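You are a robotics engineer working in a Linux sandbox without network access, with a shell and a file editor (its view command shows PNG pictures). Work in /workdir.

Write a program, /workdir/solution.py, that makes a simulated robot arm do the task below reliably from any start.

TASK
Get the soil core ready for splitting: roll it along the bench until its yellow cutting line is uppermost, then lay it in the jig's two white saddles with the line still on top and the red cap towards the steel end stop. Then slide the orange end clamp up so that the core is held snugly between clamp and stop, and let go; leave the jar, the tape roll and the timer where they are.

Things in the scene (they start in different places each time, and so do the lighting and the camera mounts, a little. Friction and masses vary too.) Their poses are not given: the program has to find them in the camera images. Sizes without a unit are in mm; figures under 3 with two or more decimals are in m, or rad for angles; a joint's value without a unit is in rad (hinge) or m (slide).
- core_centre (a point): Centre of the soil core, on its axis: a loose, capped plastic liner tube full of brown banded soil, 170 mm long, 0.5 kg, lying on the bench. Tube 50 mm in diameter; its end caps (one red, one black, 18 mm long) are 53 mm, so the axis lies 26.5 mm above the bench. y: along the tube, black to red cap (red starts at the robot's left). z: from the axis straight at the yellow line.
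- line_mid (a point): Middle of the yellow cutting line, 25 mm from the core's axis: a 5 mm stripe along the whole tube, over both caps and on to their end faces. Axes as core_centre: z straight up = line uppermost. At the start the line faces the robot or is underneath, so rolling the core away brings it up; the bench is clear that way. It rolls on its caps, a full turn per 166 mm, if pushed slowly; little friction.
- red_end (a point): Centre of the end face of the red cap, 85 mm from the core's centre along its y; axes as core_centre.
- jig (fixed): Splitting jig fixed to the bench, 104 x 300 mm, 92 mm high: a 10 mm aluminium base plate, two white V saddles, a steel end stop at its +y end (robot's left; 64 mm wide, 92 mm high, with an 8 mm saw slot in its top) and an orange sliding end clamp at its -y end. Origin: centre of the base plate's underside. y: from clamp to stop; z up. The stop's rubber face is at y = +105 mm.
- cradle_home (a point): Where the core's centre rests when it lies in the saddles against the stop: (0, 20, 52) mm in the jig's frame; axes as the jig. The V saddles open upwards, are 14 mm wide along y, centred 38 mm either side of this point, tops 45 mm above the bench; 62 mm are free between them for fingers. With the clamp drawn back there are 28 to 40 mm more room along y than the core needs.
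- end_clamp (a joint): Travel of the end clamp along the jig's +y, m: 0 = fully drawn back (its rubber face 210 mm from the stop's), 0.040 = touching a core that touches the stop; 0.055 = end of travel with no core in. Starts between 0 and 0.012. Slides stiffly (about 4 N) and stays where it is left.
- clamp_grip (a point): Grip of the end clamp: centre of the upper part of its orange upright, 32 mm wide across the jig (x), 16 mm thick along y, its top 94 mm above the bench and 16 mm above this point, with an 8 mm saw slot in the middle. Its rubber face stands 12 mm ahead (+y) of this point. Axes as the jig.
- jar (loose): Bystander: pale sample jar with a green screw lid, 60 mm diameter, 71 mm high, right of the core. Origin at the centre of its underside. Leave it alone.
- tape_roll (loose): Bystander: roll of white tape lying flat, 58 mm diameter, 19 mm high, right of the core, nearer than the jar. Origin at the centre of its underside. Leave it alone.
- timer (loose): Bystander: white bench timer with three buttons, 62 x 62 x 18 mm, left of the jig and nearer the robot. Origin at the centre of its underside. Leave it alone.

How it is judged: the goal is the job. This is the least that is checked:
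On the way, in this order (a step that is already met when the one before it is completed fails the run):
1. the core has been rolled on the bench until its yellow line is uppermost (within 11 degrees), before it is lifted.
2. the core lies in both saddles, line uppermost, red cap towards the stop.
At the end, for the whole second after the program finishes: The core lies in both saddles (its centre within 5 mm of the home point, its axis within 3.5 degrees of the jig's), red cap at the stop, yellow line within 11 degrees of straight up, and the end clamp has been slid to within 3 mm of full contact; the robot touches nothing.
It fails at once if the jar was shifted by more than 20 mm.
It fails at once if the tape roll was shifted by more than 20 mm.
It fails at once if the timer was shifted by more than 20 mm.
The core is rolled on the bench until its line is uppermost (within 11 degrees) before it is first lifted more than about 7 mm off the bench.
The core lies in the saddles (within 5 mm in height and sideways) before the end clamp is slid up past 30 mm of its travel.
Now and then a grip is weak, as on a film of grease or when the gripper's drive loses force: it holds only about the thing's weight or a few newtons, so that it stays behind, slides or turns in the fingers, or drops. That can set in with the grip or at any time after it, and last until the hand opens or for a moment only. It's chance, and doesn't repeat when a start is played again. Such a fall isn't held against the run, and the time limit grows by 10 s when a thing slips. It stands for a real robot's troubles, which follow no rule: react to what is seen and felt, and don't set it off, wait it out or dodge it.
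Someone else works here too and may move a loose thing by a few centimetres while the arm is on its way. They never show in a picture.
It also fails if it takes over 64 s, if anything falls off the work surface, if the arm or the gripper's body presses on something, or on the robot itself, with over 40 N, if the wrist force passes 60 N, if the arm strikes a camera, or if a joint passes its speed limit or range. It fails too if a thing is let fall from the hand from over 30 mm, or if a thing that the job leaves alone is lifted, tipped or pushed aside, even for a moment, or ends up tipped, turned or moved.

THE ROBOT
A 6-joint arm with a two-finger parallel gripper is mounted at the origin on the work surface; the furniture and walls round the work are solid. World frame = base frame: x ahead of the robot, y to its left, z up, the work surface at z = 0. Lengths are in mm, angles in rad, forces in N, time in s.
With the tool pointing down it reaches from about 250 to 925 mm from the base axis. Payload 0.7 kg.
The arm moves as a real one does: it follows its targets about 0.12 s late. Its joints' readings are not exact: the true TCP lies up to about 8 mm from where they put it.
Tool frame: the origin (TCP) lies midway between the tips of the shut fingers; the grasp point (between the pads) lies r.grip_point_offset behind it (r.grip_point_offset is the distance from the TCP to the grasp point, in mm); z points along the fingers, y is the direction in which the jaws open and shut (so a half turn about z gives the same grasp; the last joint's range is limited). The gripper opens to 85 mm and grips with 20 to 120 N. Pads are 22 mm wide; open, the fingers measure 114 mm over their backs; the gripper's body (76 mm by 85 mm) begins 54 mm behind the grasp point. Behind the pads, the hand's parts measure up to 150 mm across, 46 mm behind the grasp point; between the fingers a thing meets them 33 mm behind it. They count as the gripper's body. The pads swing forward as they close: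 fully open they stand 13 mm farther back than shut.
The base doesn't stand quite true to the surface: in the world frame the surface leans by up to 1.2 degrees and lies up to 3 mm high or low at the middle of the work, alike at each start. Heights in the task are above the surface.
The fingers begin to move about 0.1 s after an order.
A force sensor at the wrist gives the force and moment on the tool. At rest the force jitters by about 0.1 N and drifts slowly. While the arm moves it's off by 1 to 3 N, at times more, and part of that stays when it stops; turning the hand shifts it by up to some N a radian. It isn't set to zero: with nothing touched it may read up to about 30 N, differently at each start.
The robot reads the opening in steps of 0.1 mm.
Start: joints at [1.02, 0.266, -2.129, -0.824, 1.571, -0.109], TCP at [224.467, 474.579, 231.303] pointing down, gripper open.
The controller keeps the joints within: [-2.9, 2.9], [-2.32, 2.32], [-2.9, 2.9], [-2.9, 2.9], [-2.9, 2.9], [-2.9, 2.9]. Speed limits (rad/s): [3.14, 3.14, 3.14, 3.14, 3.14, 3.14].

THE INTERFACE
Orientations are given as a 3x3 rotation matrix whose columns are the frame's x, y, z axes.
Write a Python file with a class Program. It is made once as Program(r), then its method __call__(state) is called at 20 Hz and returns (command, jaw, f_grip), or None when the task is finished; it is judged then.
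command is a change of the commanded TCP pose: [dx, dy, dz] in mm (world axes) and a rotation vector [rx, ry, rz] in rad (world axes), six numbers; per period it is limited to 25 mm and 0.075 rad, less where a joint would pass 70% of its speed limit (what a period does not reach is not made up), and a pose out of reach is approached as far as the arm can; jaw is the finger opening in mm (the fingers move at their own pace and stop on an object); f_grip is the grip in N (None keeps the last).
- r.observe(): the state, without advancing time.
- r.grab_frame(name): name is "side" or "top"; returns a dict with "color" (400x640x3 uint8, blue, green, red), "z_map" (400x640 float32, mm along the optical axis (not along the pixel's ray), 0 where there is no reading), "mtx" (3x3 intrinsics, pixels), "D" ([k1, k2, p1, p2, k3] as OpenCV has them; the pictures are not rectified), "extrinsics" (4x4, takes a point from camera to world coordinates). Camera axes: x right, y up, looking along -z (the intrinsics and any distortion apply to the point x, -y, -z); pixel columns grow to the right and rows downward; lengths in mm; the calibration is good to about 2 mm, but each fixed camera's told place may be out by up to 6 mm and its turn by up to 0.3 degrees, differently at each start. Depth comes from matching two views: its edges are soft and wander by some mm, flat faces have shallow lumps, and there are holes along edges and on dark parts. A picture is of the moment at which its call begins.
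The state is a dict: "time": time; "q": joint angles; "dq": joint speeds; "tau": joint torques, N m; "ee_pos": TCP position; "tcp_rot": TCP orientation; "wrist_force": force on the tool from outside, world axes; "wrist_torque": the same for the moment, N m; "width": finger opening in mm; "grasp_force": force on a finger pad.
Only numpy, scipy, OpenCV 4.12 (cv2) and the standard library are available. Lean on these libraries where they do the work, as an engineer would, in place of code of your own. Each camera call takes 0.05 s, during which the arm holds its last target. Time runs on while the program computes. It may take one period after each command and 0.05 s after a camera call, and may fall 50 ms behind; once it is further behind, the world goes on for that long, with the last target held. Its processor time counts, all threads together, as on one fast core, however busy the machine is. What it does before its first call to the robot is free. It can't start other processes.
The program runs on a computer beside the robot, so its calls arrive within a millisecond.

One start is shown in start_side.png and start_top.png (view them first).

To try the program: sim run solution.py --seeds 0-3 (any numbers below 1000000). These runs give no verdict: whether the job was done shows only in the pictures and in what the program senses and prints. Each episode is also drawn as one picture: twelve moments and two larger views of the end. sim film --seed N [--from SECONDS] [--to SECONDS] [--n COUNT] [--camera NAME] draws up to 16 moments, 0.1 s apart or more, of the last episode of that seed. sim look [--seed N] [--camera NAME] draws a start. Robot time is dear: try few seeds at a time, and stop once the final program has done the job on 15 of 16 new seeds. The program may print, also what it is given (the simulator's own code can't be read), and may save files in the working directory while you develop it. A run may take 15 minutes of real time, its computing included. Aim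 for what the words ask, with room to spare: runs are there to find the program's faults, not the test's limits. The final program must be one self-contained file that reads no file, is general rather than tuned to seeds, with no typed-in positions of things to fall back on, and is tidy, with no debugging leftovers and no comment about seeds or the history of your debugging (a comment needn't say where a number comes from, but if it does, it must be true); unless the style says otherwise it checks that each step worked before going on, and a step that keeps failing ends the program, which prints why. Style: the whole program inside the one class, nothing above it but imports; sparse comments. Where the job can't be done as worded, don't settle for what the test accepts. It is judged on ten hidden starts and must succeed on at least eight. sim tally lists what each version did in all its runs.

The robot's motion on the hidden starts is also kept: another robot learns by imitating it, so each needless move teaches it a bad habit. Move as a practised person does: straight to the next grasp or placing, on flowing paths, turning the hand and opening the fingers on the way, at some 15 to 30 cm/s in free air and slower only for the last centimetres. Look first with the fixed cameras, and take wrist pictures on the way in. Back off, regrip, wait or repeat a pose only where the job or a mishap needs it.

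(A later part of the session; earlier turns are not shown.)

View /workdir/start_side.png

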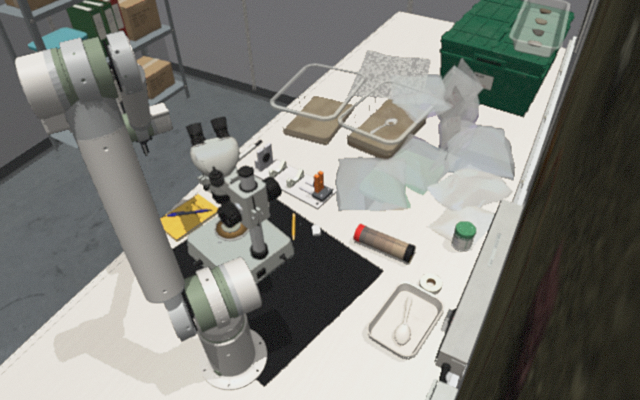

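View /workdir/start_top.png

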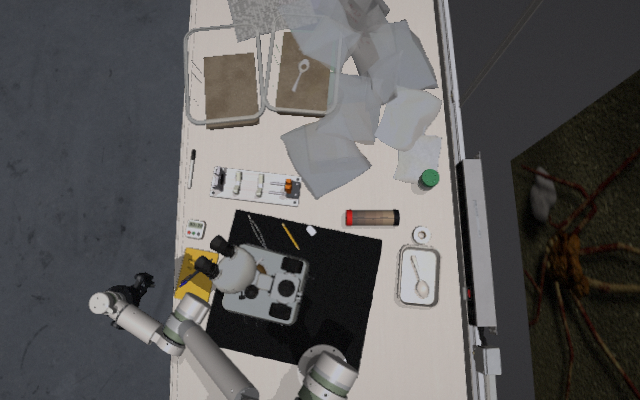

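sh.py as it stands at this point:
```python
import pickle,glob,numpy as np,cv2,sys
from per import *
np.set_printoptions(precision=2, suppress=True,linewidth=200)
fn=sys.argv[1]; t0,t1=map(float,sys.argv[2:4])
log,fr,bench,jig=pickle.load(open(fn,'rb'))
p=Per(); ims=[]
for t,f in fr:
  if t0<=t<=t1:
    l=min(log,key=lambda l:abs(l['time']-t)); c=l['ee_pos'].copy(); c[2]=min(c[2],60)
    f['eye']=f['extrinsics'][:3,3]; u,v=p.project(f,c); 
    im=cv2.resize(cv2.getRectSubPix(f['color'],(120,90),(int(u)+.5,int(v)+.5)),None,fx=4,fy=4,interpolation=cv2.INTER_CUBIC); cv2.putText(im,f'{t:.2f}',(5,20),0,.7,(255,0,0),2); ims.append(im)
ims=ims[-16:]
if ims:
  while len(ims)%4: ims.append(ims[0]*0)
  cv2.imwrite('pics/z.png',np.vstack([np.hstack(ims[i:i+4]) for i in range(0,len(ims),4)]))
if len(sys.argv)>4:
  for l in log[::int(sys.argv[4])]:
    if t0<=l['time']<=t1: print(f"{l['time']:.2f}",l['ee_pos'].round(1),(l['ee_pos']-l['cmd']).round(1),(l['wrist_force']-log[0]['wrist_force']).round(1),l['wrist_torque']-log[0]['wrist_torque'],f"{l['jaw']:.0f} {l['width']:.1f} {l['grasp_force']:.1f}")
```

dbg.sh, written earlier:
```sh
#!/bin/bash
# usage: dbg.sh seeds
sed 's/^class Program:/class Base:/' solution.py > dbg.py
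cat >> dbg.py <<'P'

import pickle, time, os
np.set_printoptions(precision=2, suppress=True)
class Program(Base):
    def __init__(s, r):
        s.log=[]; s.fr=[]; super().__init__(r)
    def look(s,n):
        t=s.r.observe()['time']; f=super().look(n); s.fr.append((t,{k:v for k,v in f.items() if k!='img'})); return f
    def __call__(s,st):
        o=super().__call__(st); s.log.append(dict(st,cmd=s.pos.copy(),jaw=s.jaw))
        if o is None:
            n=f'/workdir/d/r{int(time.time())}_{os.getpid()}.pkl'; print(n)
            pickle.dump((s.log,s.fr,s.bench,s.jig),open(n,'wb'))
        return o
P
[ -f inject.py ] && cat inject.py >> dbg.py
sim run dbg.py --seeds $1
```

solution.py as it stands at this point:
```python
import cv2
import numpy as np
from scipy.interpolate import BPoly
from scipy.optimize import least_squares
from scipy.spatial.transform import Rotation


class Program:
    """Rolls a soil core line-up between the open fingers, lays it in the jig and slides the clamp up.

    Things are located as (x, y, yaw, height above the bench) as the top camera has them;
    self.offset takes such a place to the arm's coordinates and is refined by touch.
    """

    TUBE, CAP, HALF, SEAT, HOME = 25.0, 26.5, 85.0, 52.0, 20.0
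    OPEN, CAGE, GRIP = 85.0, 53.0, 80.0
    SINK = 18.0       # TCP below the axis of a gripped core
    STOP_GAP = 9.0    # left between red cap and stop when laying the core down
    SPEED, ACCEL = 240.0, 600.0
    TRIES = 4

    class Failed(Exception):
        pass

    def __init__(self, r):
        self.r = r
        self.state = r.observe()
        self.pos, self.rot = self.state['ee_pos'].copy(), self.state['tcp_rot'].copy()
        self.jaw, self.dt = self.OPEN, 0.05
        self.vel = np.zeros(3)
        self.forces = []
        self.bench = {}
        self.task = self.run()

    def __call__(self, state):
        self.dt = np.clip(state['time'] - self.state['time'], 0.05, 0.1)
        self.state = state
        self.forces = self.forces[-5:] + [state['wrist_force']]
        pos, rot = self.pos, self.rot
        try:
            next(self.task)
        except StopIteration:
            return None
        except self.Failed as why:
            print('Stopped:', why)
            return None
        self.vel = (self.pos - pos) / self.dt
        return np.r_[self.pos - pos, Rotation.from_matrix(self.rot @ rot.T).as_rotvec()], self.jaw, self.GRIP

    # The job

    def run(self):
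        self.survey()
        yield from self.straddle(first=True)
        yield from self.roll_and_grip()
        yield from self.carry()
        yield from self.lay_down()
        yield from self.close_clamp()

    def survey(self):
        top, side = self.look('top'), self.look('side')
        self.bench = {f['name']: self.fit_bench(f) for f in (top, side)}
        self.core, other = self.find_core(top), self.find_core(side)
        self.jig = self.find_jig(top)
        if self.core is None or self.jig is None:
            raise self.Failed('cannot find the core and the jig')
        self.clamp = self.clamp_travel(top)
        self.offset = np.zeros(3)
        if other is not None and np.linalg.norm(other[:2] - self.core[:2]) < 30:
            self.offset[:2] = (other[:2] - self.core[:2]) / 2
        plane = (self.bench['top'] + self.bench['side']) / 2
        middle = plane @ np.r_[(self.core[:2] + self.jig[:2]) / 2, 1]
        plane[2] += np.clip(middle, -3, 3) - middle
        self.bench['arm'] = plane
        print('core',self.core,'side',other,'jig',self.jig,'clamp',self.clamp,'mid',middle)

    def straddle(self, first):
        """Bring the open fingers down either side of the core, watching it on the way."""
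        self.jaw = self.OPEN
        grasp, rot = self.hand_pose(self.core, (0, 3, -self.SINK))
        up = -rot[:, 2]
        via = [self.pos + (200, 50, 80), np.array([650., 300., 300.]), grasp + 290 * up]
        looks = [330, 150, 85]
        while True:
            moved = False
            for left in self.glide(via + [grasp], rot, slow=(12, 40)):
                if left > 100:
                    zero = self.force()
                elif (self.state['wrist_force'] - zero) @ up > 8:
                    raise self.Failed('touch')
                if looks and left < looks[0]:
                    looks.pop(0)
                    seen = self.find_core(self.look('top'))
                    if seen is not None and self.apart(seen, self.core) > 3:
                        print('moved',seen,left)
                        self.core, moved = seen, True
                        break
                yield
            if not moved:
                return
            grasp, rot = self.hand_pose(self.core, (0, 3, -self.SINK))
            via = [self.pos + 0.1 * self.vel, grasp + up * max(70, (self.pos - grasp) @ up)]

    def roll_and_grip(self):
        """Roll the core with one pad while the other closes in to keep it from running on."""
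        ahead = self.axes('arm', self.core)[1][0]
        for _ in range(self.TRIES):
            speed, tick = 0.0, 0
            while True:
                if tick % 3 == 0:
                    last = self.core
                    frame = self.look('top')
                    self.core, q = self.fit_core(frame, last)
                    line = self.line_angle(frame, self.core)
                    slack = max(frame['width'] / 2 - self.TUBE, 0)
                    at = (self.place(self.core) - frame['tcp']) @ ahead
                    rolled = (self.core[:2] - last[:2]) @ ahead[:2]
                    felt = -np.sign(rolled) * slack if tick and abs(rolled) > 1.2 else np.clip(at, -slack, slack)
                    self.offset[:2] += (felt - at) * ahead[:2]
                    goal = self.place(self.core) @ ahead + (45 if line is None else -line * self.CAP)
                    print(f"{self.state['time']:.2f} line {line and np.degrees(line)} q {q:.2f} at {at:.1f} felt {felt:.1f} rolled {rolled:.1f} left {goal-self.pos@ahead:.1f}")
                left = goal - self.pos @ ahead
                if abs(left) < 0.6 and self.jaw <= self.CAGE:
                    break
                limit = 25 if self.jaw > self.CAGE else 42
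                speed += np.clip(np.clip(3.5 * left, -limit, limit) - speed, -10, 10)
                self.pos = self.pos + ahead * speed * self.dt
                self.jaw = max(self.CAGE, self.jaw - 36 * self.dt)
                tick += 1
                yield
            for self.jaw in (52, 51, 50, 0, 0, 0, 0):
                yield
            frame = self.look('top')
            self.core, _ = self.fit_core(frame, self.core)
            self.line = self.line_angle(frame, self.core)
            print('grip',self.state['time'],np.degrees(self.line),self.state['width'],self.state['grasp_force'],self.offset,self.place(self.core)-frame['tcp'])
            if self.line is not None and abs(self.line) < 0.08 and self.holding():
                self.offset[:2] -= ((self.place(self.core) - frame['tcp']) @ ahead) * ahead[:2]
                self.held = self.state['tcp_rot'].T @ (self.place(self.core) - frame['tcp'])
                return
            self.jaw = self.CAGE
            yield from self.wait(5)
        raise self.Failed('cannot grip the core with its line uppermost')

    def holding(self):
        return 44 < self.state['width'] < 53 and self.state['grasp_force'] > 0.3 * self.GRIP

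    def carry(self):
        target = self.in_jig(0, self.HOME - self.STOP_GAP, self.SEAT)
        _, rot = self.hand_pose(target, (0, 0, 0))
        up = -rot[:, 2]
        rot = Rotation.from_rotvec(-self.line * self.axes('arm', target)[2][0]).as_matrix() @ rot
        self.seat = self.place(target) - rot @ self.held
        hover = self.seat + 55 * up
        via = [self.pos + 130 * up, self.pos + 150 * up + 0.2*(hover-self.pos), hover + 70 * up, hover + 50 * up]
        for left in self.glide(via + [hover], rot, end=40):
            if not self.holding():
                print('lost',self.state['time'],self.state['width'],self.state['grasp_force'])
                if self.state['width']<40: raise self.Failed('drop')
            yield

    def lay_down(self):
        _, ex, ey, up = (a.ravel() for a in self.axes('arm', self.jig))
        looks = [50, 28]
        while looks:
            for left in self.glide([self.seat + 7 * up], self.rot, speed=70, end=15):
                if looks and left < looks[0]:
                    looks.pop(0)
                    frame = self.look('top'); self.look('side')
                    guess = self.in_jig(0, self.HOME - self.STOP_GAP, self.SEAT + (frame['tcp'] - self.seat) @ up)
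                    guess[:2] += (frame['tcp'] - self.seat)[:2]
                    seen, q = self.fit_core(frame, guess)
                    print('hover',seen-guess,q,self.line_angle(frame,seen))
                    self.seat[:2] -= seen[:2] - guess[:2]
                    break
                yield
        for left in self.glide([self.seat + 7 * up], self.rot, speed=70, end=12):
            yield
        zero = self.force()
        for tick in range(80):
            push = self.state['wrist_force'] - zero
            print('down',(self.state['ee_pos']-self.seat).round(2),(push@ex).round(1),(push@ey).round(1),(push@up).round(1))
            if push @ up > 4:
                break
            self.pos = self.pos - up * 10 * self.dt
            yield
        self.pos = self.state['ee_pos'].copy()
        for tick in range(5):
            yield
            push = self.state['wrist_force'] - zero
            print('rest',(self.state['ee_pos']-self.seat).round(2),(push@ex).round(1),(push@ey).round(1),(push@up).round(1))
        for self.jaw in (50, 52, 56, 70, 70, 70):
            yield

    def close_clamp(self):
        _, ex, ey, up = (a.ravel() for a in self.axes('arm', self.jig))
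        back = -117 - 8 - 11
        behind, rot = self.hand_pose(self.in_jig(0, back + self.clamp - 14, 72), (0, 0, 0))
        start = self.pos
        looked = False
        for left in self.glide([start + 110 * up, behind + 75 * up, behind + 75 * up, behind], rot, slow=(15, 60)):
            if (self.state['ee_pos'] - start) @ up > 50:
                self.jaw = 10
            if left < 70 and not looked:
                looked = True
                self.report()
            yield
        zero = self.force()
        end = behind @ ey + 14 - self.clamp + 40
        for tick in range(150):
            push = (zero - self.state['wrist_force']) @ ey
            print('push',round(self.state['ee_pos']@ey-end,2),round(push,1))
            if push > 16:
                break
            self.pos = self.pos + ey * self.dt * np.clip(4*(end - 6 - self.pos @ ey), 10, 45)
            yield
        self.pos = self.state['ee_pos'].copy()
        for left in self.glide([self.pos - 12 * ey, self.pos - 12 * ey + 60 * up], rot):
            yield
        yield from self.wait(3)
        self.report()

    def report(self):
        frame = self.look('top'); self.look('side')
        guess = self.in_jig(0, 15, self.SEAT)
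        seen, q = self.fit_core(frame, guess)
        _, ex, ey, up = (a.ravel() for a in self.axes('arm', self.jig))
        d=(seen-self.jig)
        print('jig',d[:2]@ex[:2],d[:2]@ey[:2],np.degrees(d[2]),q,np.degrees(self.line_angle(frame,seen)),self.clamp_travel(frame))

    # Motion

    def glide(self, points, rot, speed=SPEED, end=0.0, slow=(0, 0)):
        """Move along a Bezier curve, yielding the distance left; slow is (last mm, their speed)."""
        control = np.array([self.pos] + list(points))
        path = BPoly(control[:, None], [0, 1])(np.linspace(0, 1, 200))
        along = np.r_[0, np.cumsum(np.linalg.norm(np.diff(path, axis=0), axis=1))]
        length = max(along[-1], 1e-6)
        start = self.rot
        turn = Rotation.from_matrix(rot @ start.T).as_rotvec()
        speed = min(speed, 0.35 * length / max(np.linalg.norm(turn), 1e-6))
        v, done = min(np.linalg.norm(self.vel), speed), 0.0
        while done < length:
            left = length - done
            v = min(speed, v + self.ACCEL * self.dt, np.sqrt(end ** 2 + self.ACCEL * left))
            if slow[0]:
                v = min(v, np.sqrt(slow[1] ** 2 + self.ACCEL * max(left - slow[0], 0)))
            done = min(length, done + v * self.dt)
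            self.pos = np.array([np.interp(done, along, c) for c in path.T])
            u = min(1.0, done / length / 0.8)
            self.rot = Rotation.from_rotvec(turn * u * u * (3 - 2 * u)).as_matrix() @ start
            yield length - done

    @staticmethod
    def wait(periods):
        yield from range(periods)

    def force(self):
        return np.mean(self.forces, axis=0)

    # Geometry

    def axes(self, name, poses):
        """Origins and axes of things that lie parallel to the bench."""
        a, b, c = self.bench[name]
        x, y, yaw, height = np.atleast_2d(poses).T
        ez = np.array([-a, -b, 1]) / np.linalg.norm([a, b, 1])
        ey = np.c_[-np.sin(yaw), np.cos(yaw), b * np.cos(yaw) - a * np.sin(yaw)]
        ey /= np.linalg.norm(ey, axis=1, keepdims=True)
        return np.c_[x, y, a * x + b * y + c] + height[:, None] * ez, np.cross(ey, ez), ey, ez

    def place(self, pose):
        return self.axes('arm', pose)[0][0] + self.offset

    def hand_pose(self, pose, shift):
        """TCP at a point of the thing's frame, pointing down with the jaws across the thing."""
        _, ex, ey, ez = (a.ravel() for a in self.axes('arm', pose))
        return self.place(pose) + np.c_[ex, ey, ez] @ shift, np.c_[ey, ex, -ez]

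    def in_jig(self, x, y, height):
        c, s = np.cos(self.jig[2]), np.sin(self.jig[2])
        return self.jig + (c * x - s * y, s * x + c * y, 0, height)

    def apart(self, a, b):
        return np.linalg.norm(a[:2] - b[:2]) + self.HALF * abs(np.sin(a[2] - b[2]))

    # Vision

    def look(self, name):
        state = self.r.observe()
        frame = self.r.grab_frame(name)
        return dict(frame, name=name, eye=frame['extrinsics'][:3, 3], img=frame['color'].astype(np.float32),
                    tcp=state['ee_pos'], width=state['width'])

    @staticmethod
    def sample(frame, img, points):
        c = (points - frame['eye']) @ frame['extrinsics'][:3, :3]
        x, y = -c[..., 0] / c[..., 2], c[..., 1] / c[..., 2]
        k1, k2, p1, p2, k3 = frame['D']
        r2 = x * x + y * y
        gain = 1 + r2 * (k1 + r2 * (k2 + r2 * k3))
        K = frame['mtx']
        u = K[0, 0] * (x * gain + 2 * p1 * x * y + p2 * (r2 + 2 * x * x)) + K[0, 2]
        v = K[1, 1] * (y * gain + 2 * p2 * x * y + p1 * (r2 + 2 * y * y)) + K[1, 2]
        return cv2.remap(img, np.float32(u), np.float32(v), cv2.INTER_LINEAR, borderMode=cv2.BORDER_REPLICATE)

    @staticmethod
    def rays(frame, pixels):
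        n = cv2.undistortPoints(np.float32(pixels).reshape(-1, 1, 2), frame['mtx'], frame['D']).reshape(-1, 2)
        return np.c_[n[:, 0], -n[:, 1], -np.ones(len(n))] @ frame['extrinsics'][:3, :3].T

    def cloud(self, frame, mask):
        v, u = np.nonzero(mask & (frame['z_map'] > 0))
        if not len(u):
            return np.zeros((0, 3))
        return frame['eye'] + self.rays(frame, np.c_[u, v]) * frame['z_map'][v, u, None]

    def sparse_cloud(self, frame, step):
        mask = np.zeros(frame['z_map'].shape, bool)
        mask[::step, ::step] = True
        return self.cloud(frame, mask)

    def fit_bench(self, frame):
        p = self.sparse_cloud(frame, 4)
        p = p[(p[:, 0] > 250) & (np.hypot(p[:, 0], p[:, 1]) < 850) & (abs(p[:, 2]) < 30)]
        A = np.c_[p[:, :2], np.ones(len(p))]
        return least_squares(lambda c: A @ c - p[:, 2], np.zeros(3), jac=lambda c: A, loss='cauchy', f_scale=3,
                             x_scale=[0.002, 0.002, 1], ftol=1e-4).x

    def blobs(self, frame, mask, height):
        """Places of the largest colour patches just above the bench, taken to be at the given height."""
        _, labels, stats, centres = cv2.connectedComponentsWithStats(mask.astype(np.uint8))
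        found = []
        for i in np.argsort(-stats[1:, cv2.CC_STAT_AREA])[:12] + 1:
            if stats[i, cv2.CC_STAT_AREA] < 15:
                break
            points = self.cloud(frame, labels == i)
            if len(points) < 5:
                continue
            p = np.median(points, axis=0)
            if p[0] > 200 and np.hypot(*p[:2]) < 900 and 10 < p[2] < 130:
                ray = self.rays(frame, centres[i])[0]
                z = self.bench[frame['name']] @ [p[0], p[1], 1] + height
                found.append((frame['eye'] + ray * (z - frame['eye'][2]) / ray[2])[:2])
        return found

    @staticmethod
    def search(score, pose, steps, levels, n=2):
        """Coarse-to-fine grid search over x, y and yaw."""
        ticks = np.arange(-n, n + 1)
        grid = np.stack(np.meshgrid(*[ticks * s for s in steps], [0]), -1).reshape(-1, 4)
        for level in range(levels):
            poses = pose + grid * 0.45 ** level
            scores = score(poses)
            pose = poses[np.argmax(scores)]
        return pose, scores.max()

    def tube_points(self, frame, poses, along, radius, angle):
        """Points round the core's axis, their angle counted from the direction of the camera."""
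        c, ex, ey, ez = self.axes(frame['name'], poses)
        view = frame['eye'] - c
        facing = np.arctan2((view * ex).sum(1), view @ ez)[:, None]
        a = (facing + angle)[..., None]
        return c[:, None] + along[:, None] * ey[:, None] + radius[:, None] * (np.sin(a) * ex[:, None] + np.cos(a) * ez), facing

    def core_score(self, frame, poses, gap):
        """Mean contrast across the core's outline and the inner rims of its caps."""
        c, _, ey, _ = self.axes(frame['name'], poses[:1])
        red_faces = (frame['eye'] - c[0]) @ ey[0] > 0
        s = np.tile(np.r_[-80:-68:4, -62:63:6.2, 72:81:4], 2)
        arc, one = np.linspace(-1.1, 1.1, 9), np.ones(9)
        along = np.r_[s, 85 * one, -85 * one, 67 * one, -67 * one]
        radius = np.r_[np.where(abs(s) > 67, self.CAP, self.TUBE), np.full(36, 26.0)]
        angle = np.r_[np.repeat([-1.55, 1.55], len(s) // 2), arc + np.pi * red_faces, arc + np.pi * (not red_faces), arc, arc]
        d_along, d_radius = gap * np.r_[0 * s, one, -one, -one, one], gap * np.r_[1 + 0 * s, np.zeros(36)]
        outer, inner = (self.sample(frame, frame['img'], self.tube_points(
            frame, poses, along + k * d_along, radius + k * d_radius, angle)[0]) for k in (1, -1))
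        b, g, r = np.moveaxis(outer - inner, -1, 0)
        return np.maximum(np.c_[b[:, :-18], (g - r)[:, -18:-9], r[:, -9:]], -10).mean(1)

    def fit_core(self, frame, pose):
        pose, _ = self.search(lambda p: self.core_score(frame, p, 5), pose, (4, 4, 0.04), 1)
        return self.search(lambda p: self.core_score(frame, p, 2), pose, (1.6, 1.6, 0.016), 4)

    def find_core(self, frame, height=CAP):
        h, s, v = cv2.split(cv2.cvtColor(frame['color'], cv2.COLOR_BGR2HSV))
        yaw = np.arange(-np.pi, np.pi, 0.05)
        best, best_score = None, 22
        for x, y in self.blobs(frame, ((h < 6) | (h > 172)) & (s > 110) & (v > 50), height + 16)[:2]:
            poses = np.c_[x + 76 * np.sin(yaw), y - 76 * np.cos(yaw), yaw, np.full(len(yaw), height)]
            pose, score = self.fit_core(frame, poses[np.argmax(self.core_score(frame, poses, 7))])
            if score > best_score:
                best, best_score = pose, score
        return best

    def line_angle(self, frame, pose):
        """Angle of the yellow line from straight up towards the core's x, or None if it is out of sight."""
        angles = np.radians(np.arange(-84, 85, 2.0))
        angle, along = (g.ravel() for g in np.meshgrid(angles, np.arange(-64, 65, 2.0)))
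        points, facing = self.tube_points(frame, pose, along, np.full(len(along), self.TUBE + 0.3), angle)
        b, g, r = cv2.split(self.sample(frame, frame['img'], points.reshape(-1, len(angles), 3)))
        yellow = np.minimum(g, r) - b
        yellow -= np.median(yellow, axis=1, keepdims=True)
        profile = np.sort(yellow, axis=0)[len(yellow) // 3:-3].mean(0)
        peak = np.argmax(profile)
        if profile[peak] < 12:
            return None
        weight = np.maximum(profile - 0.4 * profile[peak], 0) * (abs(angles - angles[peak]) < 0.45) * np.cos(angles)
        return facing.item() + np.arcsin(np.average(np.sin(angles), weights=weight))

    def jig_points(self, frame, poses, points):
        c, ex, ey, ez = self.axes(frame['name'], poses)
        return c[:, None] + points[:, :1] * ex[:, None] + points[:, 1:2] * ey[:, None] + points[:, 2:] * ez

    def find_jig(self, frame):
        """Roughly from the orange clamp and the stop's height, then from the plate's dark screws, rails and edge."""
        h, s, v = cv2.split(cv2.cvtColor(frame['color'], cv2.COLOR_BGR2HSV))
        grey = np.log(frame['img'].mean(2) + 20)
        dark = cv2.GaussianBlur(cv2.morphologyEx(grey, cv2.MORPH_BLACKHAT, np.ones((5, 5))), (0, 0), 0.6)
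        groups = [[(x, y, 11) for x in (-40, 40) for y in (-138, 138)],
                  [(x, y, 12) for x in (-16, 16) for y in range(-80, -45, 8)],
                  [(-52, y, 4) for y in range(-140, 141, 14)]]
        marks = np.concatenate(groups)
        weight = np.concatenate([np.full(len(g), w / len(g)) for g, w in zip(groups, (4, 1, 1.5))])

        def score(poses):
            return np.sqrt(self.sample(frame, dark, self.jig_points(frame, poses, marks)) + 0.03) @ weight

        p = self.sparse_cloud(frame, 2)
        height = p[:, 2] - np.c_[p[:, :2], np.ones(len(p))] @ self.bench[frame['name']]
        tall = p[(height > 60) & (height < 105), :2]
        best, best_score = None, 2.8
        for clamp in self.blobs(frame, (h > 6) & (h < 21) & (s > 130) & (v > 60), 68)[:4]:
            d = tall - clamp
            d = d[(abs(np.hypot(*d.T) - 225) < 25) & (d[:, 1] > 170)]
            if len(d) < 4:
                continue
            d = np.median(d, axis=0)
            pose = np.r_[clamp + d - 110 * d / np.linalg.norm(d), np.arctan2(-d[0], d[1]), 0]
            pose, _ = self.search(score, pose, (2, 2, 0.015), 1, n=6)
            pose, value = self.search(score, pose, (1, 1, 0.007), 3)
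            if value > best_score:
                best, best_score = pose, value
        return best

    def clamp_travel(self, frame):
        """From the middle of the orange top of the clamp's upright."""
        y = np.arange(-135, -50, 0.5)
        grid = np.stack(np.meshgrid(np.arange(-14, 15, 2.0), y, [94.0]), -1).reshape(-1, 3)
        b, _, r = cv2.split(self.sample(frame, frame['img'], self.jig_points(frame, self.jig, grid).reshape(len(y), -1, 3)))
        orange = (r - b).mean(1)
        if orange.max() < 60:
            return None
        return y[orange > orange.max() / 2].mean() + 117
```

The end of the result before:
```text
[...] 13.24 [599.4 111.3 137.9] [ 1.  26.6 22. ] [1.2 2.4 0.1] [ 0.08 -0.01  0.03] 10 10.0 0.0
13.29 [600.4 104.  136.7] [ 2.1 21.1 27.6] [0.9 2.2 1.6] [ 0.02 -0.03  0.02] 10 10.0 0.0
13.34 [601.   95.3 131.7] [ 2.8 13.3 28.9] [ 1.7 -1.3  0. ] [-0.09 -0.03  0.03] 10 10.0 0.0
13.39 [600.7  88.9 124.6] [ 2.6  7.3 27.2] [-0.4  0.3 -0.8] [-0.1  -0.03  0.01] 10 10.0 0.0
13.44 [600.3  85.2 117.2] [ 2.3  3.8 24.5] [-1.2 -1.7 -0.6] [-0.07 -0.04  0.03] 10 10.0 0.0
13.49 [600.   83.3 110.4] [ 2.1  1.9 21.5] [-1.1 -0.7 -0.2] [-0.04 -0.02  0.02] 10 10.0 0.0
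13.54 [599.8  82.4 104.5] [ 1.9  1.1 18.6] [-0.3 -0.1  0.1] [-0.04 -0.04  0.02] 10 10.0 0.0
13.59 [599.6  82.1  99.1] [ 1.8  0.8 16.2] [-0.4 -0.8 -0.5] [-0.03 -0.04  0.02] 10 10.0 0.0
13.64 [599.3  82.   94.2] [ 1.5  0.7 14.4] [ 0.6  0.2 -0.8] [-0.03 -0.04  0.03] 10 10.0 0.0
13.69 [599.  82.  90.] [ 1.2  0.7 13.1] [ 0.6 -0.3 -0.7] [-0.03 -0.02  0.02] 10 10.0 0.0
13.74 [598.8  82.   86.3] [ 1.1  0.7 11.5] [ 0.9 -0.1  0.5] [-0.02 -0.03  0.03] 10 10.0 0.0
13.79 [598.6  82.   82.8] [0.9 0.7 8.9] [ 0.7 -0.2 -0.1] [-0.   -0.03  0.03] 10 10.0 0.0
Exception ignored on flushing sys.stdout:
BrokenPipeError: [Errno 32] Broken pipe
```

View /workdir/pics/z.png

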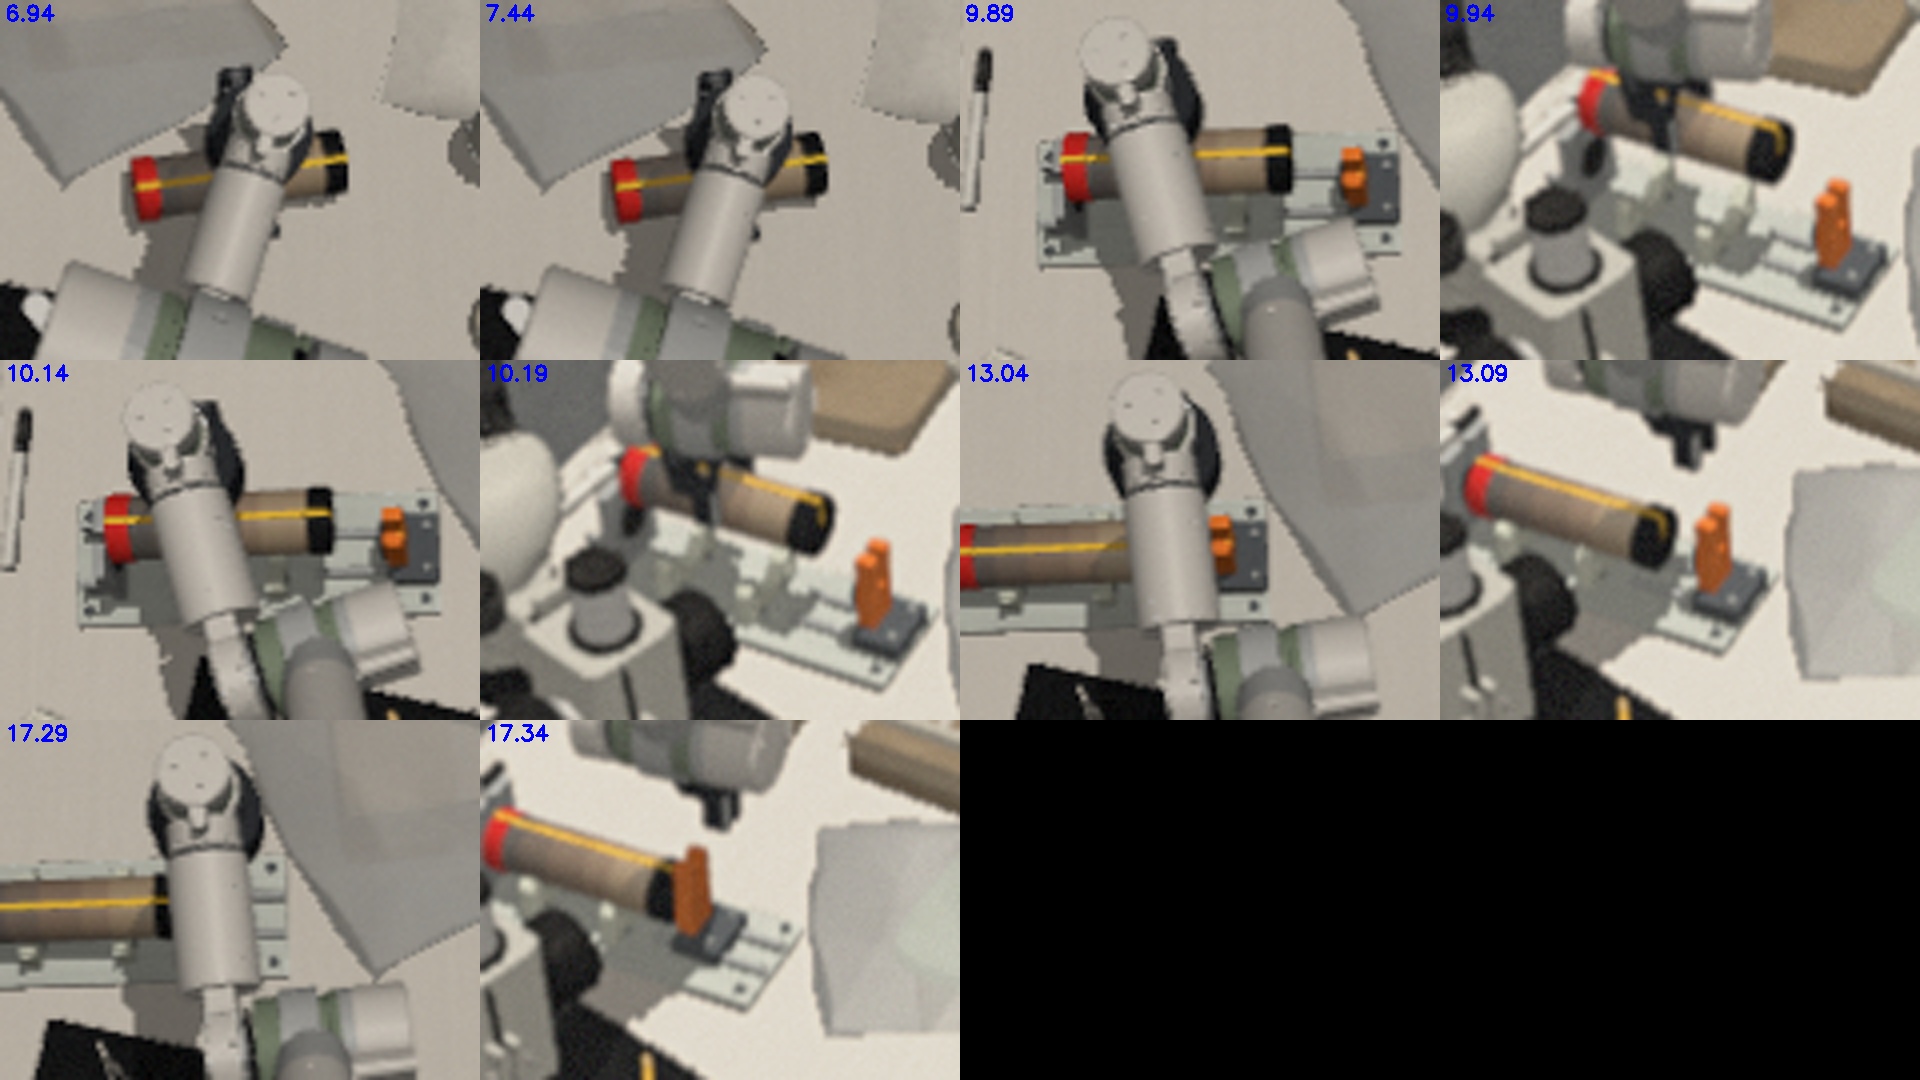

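```bash
cd /workdir; sed -i "s/85.0, 53.0, 80.0/85.0, 53.0, 50.0/; /print('down'/d; /print('push'/d; s/^            print('rest'/        print('rest'/" solution.py; sed -i '/print(f"{self.state/d' solution.py; ./dbg.sh 2-7
```

```text
seed 2: ran (17.95 s)
  peaks (forces smoothed over 0.04 s; joint_speed as a share of its limit): {'wrist_N': 21.48, 'joint_speed': 0.27}; upsets: ['core was moved 19 mm at 3.5 s']
  printed:
    core [ 481.68 -171.17   -0.26   26.5 ] side [ 479.13 -167.41   -0.26   26.5 ] jig [616.29 204.63  -0.09   0.  ] clamp 6.75 mid 9.092057783571263
    moved [ 498.61 -180.47   -0.27   26.5 ] 82.24930446464293
    grip 7.05 -0.721184484586496 48.548 50.00131666660309 [-6.47  3.3   0.  ] [-0.45 -2.93 17.15]
    hover [0.57 1.31 0.01 0.  ] 45.817417 -0.0004821036785412347
    hover [0.57 1.2  0.   0.  ] 46.4533 -0.00531478948139813
    rest [-0.07  1.27 -1.28] -7.7 -0.9 10.5
    jig -0.38383309048566655 28.309574412170434 -0.47693006866689797 33.07612 -4.503688850738363 5.25
    jig -0.7575878113138497 19.602445989325727 0.3104285334018796 50.12256 -3.4351212107741333 None
    /workdir/d/r1799218094_1396.pkl
seed 3: ran (19.36 s, 0.11 s of it while the program computed)
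  peaks (forces smoothed over 0.04 s; joint_speed as a share of its limit): {'wrist_N': 20.5, 'joint_speed': 0.36}; upsets: ['core was moved 25 mm at 3.1 s']
  printed:
    core [ 468.36 -180.57   -0.03   26.5 ] side [ 469.14 -180.15   -0.04   26.5 ] jig [595.29 210.64   0.1    0.  ] clamp 1.75 mid 6.72191147914406
    moved [ 455.88 -159.65   -0.04   26.5 ] 78.09267848788022
    grip 7.7083 -1.2769056665087117 48.548 49.883320927619934 [-2.05  0.3   0.  ] [ 0.54 -2.83 17.2 ]
    hover [-1.75  1.28 -0.    0.  ] 44.784374 -0.02755505560901167
    hover [ 0.15  0.15 -0.    0.  ] 43.36302 -0.029540257794386487
    rest [-0.15  1.2   1.38] -8.8 0.7 11.1
    jig -0.6307383540866214 20.134689631563592 -0.1856383256223871 33.346603 -4.546586667377946 -1.0
    jig -0.5995199318712388 20.457180075014026 -0.1856383256223871 47.619316 -4.546141366368944 None
    /workdir/d/r1799218048_1401.pkl
seed 4: ran (19.1 s, 0.25 s of it while the program computed)
  peaks (forces smoothed over 0.04 s; joint_speed as a share of its limit): {'wrist_N': 18.24, 'joint_speed': 0.25}
  printed:
    core [ 504.78 -159.44   -0.27   26.5 ] side [ 507.74 -163.23   -0.25   26.5 ] jig [588.89 231.37   0.14   0.  ] clamp 6.5 mid 0.9633427397083469
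    grip 7.375 -1.0236083477129763 48.654 50.0579559803009 [ 2.77 -2.25  0.  ] [-0.57 -3.79 17.25]
    hover [0.25 2.   0.   0.  ] 59.957314 0.00025747838765932674
    hover [ 0.69 -0.29 -0.    0.  ] 57.125336 -0.01818373548839486
    rest [ 0.24  0.24 -1.58] -7.4 -1.3 10.7
    jig -0.7232288243421545 9.845878791588277 0.0 44.948437 -3.1276399858659487 4.75
    jig -0.7903203932509683 19.77746952747807 0.08353724653007329 62.83639 -2.887726004971229 None
    /workdir/d/r1799218062_1400.pkl
seed 5: ran (19.05 s, 0.3 s of it while the program computed)
  peaks (forces smoothed over 0.04 s; joint_speed as a share of its limit): {'wrist_N': 19.83, 'joint_speed': 0.26}
  printed:
    core [ 502.65 -144.97   -0.17   26.5 ] side [ 501.76 -145.24   -0.17   26.5 ] jig [594.27 213.03  -0.19   0.  ] clamp 9.5 mid 4.251398227574411
    grip 8.1 -0.1085104534598852 48.548 50.16916573047638 [-1.28  0.01  0.  ] [-0.62 -3.73 17.18]
    hover [ 2.4   1.75 -0.    0.  ] 52.40188 -0.050609824496756384
    hover [ 0.15  0.18 -0.    0.  ] 54.386066 -0.052600762989806815
    rest [ 0.06  0.54 -0.44] -6.6 -3.3 9.5
    jig -1.0614332985401511 26.091282605252783 -0.39396577993195525 41.202473 -6.038885426699024 4.75
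    jig -1.4335390031463797 18.69816672137899 -0.1433540403417338 56.863335 -4.886061576097034 None
    /workdir/d/r1799218068_1398.pkl
seed 6: ran (18.55 s)
  peaks (forces smoothed over 0.04 s; joint_speed as a share of its limit): {'wrist_N': 22.85, 'joint_speed': 0.26}
  printed:
    core [ 491.23 -171.63   -0.13   26.5 ] side [ 496.36 -169.06   -0.13   26.5 ] jig [605.   221.83   0.07   0.  ] clamp 2.0 mid 10.464391818036573
    grip 6.05 -7.104759887115849 48.548 49.54939842224121 [-6.38  2.45  0.  ] [-3.61 -2.2  17.22]
    grip 7.05 -4.464276911143484 48.548 49.55753445625305 [-4.42  2.19  0.  ] [-1.46 -2.89 17.26]
    hover [-2.72  0.87 -0.01  0.  ] 44.6793 0.005241951453432814
    hover [ 0.18 -0.47 -0.01  0.  ] 42.48177 -0.005158699714407411
    rest [ 0.28  0.4  -0.68] -7.4 0.3 10.0
    jig -0.7729057021394787 8.898191992014961 -0.10210107909231303 30.467405 -5.472883417870755 1.75
    jig -0.8357868608247201 20.020045469112926 -0.08353724653007408 41.544933 -5.263800302663965 None
    /workdir/d/r1799218136_1430.pkl
seed 7: ran (19.1 s, 0.05 s of it while the program computed)
  peaks (forces smoothed over 0.04 s; joint_speed as a share of its limit): {'wrist_N': 20.53, 'joint_speed': 0.27}
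  printed:
    core [ 497.58 -138.89   -0.2    26.5 ] side [ 491.21 -137.37   -0.2    26.5 ] jig [618.84 195.87   0.12   0.  ] clamp 6.0 mid 6.048062121675972
    grip 7.1 -5.610684149474083 48.548 49.73917365074158 [-6.83  1.48  0.  ] [-2.64 -2.85 17.23]
    grip 8.05 -3.7301876572682344 48.548 49.82380449771881 [-6.11  1.34  0.  ] [-2.   -2.84 17.19]
    hover [-1.28  1.89 -0.    0.  ] 46.79745 -0.04035047322057489
    hover [ 0.4  -0.29  0.    0.  ] 44.601845 -0.04466545833295252
    rest [ 0.13  0.87 -1.45] -7.9 -1.6 11.2
    jig 0.1340302112997852 24.470011450057612 0.0 37.3005 -4.283416242704966 1.5
    jig 0.06134552265586998 19.565074282375946 0.3527128186825353 55.891483 -4.051027644987132 None
    /workdir/d/r1799218166_1438.pkl
seed 2 drawn, picture: /workdir/pics/film_20_2.png
seed 3 drawn, picture: /workdir/pics/film_20_3.png
seed 4 drawn, picture: /workdir/pics/film_20_4.png
seed 5 drawn, picture: /workdir/pics/film_20_5.png
seed 6 drawn, picture: /workdir/pics/film_20_6.png
seed 7 drawn, picture: /workdir/pics/film_20_7.png
6 run
```

```bash
cd /workdir; python3 sh.py d/r1799218048_1401.pkl 2 5.2 2; cat > t4.py <<'E'
import pickle,glob,numpy as np,sys
from solution import Program
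np.set_printoptions(precision=2, suppress=True,linewidth=200)
def load(fn):
    log,fr,bench,jig=pickle.load(open(fn,'rb')); p=Program.__new__(Program); p.bench=bench; p.jig=jig; p.offset=np.zeros(3)
    for t,f in fr: f['img']=f['color'].astype(np.float32)
    return p,log,fr
if __name__=='__main__':
  for fn in sorted(glob.glob('d/r*.pkl')):
    p,log,fr=load(fn); s=''
    for t,f in fr[-2:]:
        c=p.in_jig(0,20,52); c,q=p.fit_core(f,c); c,q=p.fit_core(f,c); s+=f"{f['name']} {c-p.in_jig(0,20,52)} q {q:.0f} line {np.degrees(p.line_angle(f,c)):.1f} | "
    print(fn,s, [(round(t,2),p.find_core(f)) for t,f in fr[2:5]] if '1401' in fn or '1396' in fn else '')
E
python3 t4.py
```

View /workdir/pics/z.png

```text
2.06 [505.  261.9 286. ] [-5.8 40.   4.7] [-1.9  0.2  0.4] [ 0.01 -0.01 -0.01] 85 85.0 0.0
2.16 [510.5 238.6 284. ] [-4.  40.1  5.6] [-0.8 -0.1 -0.3] [ 0.02 -0.   -0.01] 85 85.0 0.0
2.26 [514.8 215.  281.5] [-2.3 40.2  6.5] [ 1.8  0.3 -0.7] [ 0.01 -0.02 -0.02] 85 85.0 0.0
2.36 [518.2 191.3 278.5] [-0.7 40.1  7.4] [ 0.5  1.2 -0.6] [ 0.01 -0.01 -0.  ] 85 85.0 0.0
2.46 [520.6 167.6 274.9] [ 0.7 40.   8.4] [-1.1 -0.1  1.7] [ 0.01 -0.01 -0.01] 85 85.0 0.0
2.56 [522.2 144.  270.8] [ 2.1 39.8  9.4] [-0.8  0.3  0.3] [ 0.02 -0.02 -0.  ] 85 85.0 0.0
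2.66 [522.9 120.4 266.1] [ 3.4 39.5 10.4] [ 1.6  0.4 -2.2] [ 0.   -0.01 -0.  ] 85 85.0 0.0
2.76 [522.9  97.  260.8] [ 4.5 39.1 11.6] [0.9 0.4 0.3] [ 0.01 -0.01 -0.02] 85 85.0 0.0
2.86 [522.2  73.7 255.7] [ 5.6 38.7 13.6] [ 0.6 -0.6 -0.2] [ 0.01  0.01 -0.  ] 85 85.0 0.0
3.01 [520.1  42.2 248.8] [ 7.3 40.8 19.1] [-1.  -0.8 -0.4] [-0.04  0.02 -0.03] 85 85.0 0.0
3.11 [519.1  23.5 243.4] [ 9.4 43.9 23.1] [-2.5  2.5 -0.1] [ 0.09 -0.04 -0.01] 85 85.0 0.0
3.21 [515.6  -3.9 232.3] [ 9.4 37.8 22.5] [-0.8 -1.6 -0.4] [-0.02 -0.   -0.01] 85 85.0 0.0
3.31 [512.2 -27.3 221.8] [ 9.9 35.1 23.6] [ 0.6 -1.3  0.1] [ 0.    0.   -0.02] 85 85.0 0.0
3.41 [508.7 -48.7 210.9] [10.7 33.4 25.6] [-0.4  0.1 -0. ] [ 0.   -0.02 -0.  ] 85 85.0 0.0
3.51 [504.8 -69.2 198.8] [11.2 31.6 27.9] [-0.7  0.6  1.3] [ 0.    0.   -0.03] 85 85.0 0.0
3.61 [500.7 -88.8 185.4] [11.6 29.4 30.3] [-0.5  0.1  0.2] [ 0.    0.   -0.02] 85 85.0 0.0
3.76 [ 494.  -113.8  163.7] [11.6 27.4 35.6] [-0.2 -0.2 -0.6] [-0.03  0.02 -0.  ] 85 85.0 0.0
3.86 [ 492.2 -127.7  151.2] [13.8 26.1 43.1] [0.  1.7 0.7] [ 0.05 -0.05 -0.01] 85 85.0 0.0
3.96 [ 486.5 -145.4  127.5] [14.9 21.4 48.6] [-0.2 -1.4  0.3] [-0.01  0.01 -0.  ] 85 85.0 0.0
4.11 [ 480.5 -161.2   99.2] [20.5 -1.6 43.3] [ 1.4 -0.8  1.9] [-0.03 -0.07 -0.03] 85 85.0 0.0
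4.21 [ 471.1 -163.5   74.5] [13.  -5.7 31.9] [ 2.3  0.  -1.2] [-0.01  0.04 -0.02] 85 85.0 0.0
4.31 [ 463.6 -160.4   54.3] [ 6.4 -3.4 22.2] [ 0.2 -0.4 -0.5] [ 0.03  0.04 -0.03] 85 85.0 0.0
4.41 [ 461.8 -159.6   41.7] [ 4.9 -2.9 16.7] [ 0.2  0.3 -0.5] [ 0.02  0.   -0.02] 85 85.0 0.0
4.51 [ 461.  -159.2   32.5] [ 4.3 -2.6 11.8] [ 0.1  0.3 -0.8] [ 0.01 -0.   -0.01] 85 85.0 0.0
4.61 [ 459.6 -158.6   25.9] [ 3.  -2.1  9.2] [ 0.2  0.1 -0.2] [ 0.03 -0.   -0.  ] 85 85.0 0.0
4.71 [ 458.4 -158.1   21. ] [ 1.9 -1.6  8.3] [ 0.3  0.3 -0.3] [ 0.03  0.   -0.01] 85 85.0 0.0
4.81 [ 457.6 -157.7   16.7] [ 0.6 -1.2  4.5] [-0.2  0.3 -0.8] [0.02 0.   0.  ] 83 85.0 0.0
4.96 [ 456.7 -157.3   12.9] [-3.6 -0.7  0.7] [-0.2 -0.  -0.4] [ 0.02  0.   -0.01] 78 85.0 0.0
5.11 [ 457.4 -156.5   12.5] [-6.6  0.3  0.5] [-0.1 -0.6 -0.3] [ 0.01  0.   -0.02] 72 77.9 0.0
d/r1799217886_1323.pkl top [ 0.18 -1.27 -0.    0.  ] q 46 line -3.7 | side [ -0.31 -17.58  -0.     0.  ] q 36 line -2.7 |  
d/r1799218048_1401.pkl top [-0.8   0.16 -0.    0.  ] q 48 line -4.2 | side [0.69 0.15 0.   0.  ] q 33 line -6.0 |  [(2.91, array([ 468.34, -180.52,   -0.03,   26.5 ])), (3.66, None), (3.96, array([ 455.88, -159.65,   -0.04,   26.5 ]))]
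d/r1799218062_1400.pkl top [-0.77 -0.34  0.    0.  ] q 63 line -2.9 | side [-3.15 -4.72  0.02  0.  ] q 33 line -3.2 |  
d/r1799218068_1398.pkl top [-1.67 -1.18 -0.    0.  ] q 57 line -5.0 | side [-6.43 -2.61  0.02  0.  ] q 39 line -6.8 |  
d/r1799218094_1396.pkl top [-0.72 -0.31  0.01  0.  ] q 50 line -3.6 | side [-7.46  2.47  0.01  0.  ] q 41 line -1.9 |  [(2.85, array([ 481.77, -171.47,   -0.26,   26.5 ])), (3.6, None), (3.85, array([ 498.61, -180.47,   -0.27,   26.5 ]))]
d/r1799218136_1430.pkl top [-0.72 -0.75 -0.    0.  ] q 41 line -5.4 | side [4.44 3.09 0.   0.  ] q 42 line -5.8 |  
d/r1799218166_1438.pkl top [ 0.  -0.4  0.   0. ] q 56 line -3.8 | side [-8.62 -0.47  0.01  0.  ] q 38 line -3.0 |
```

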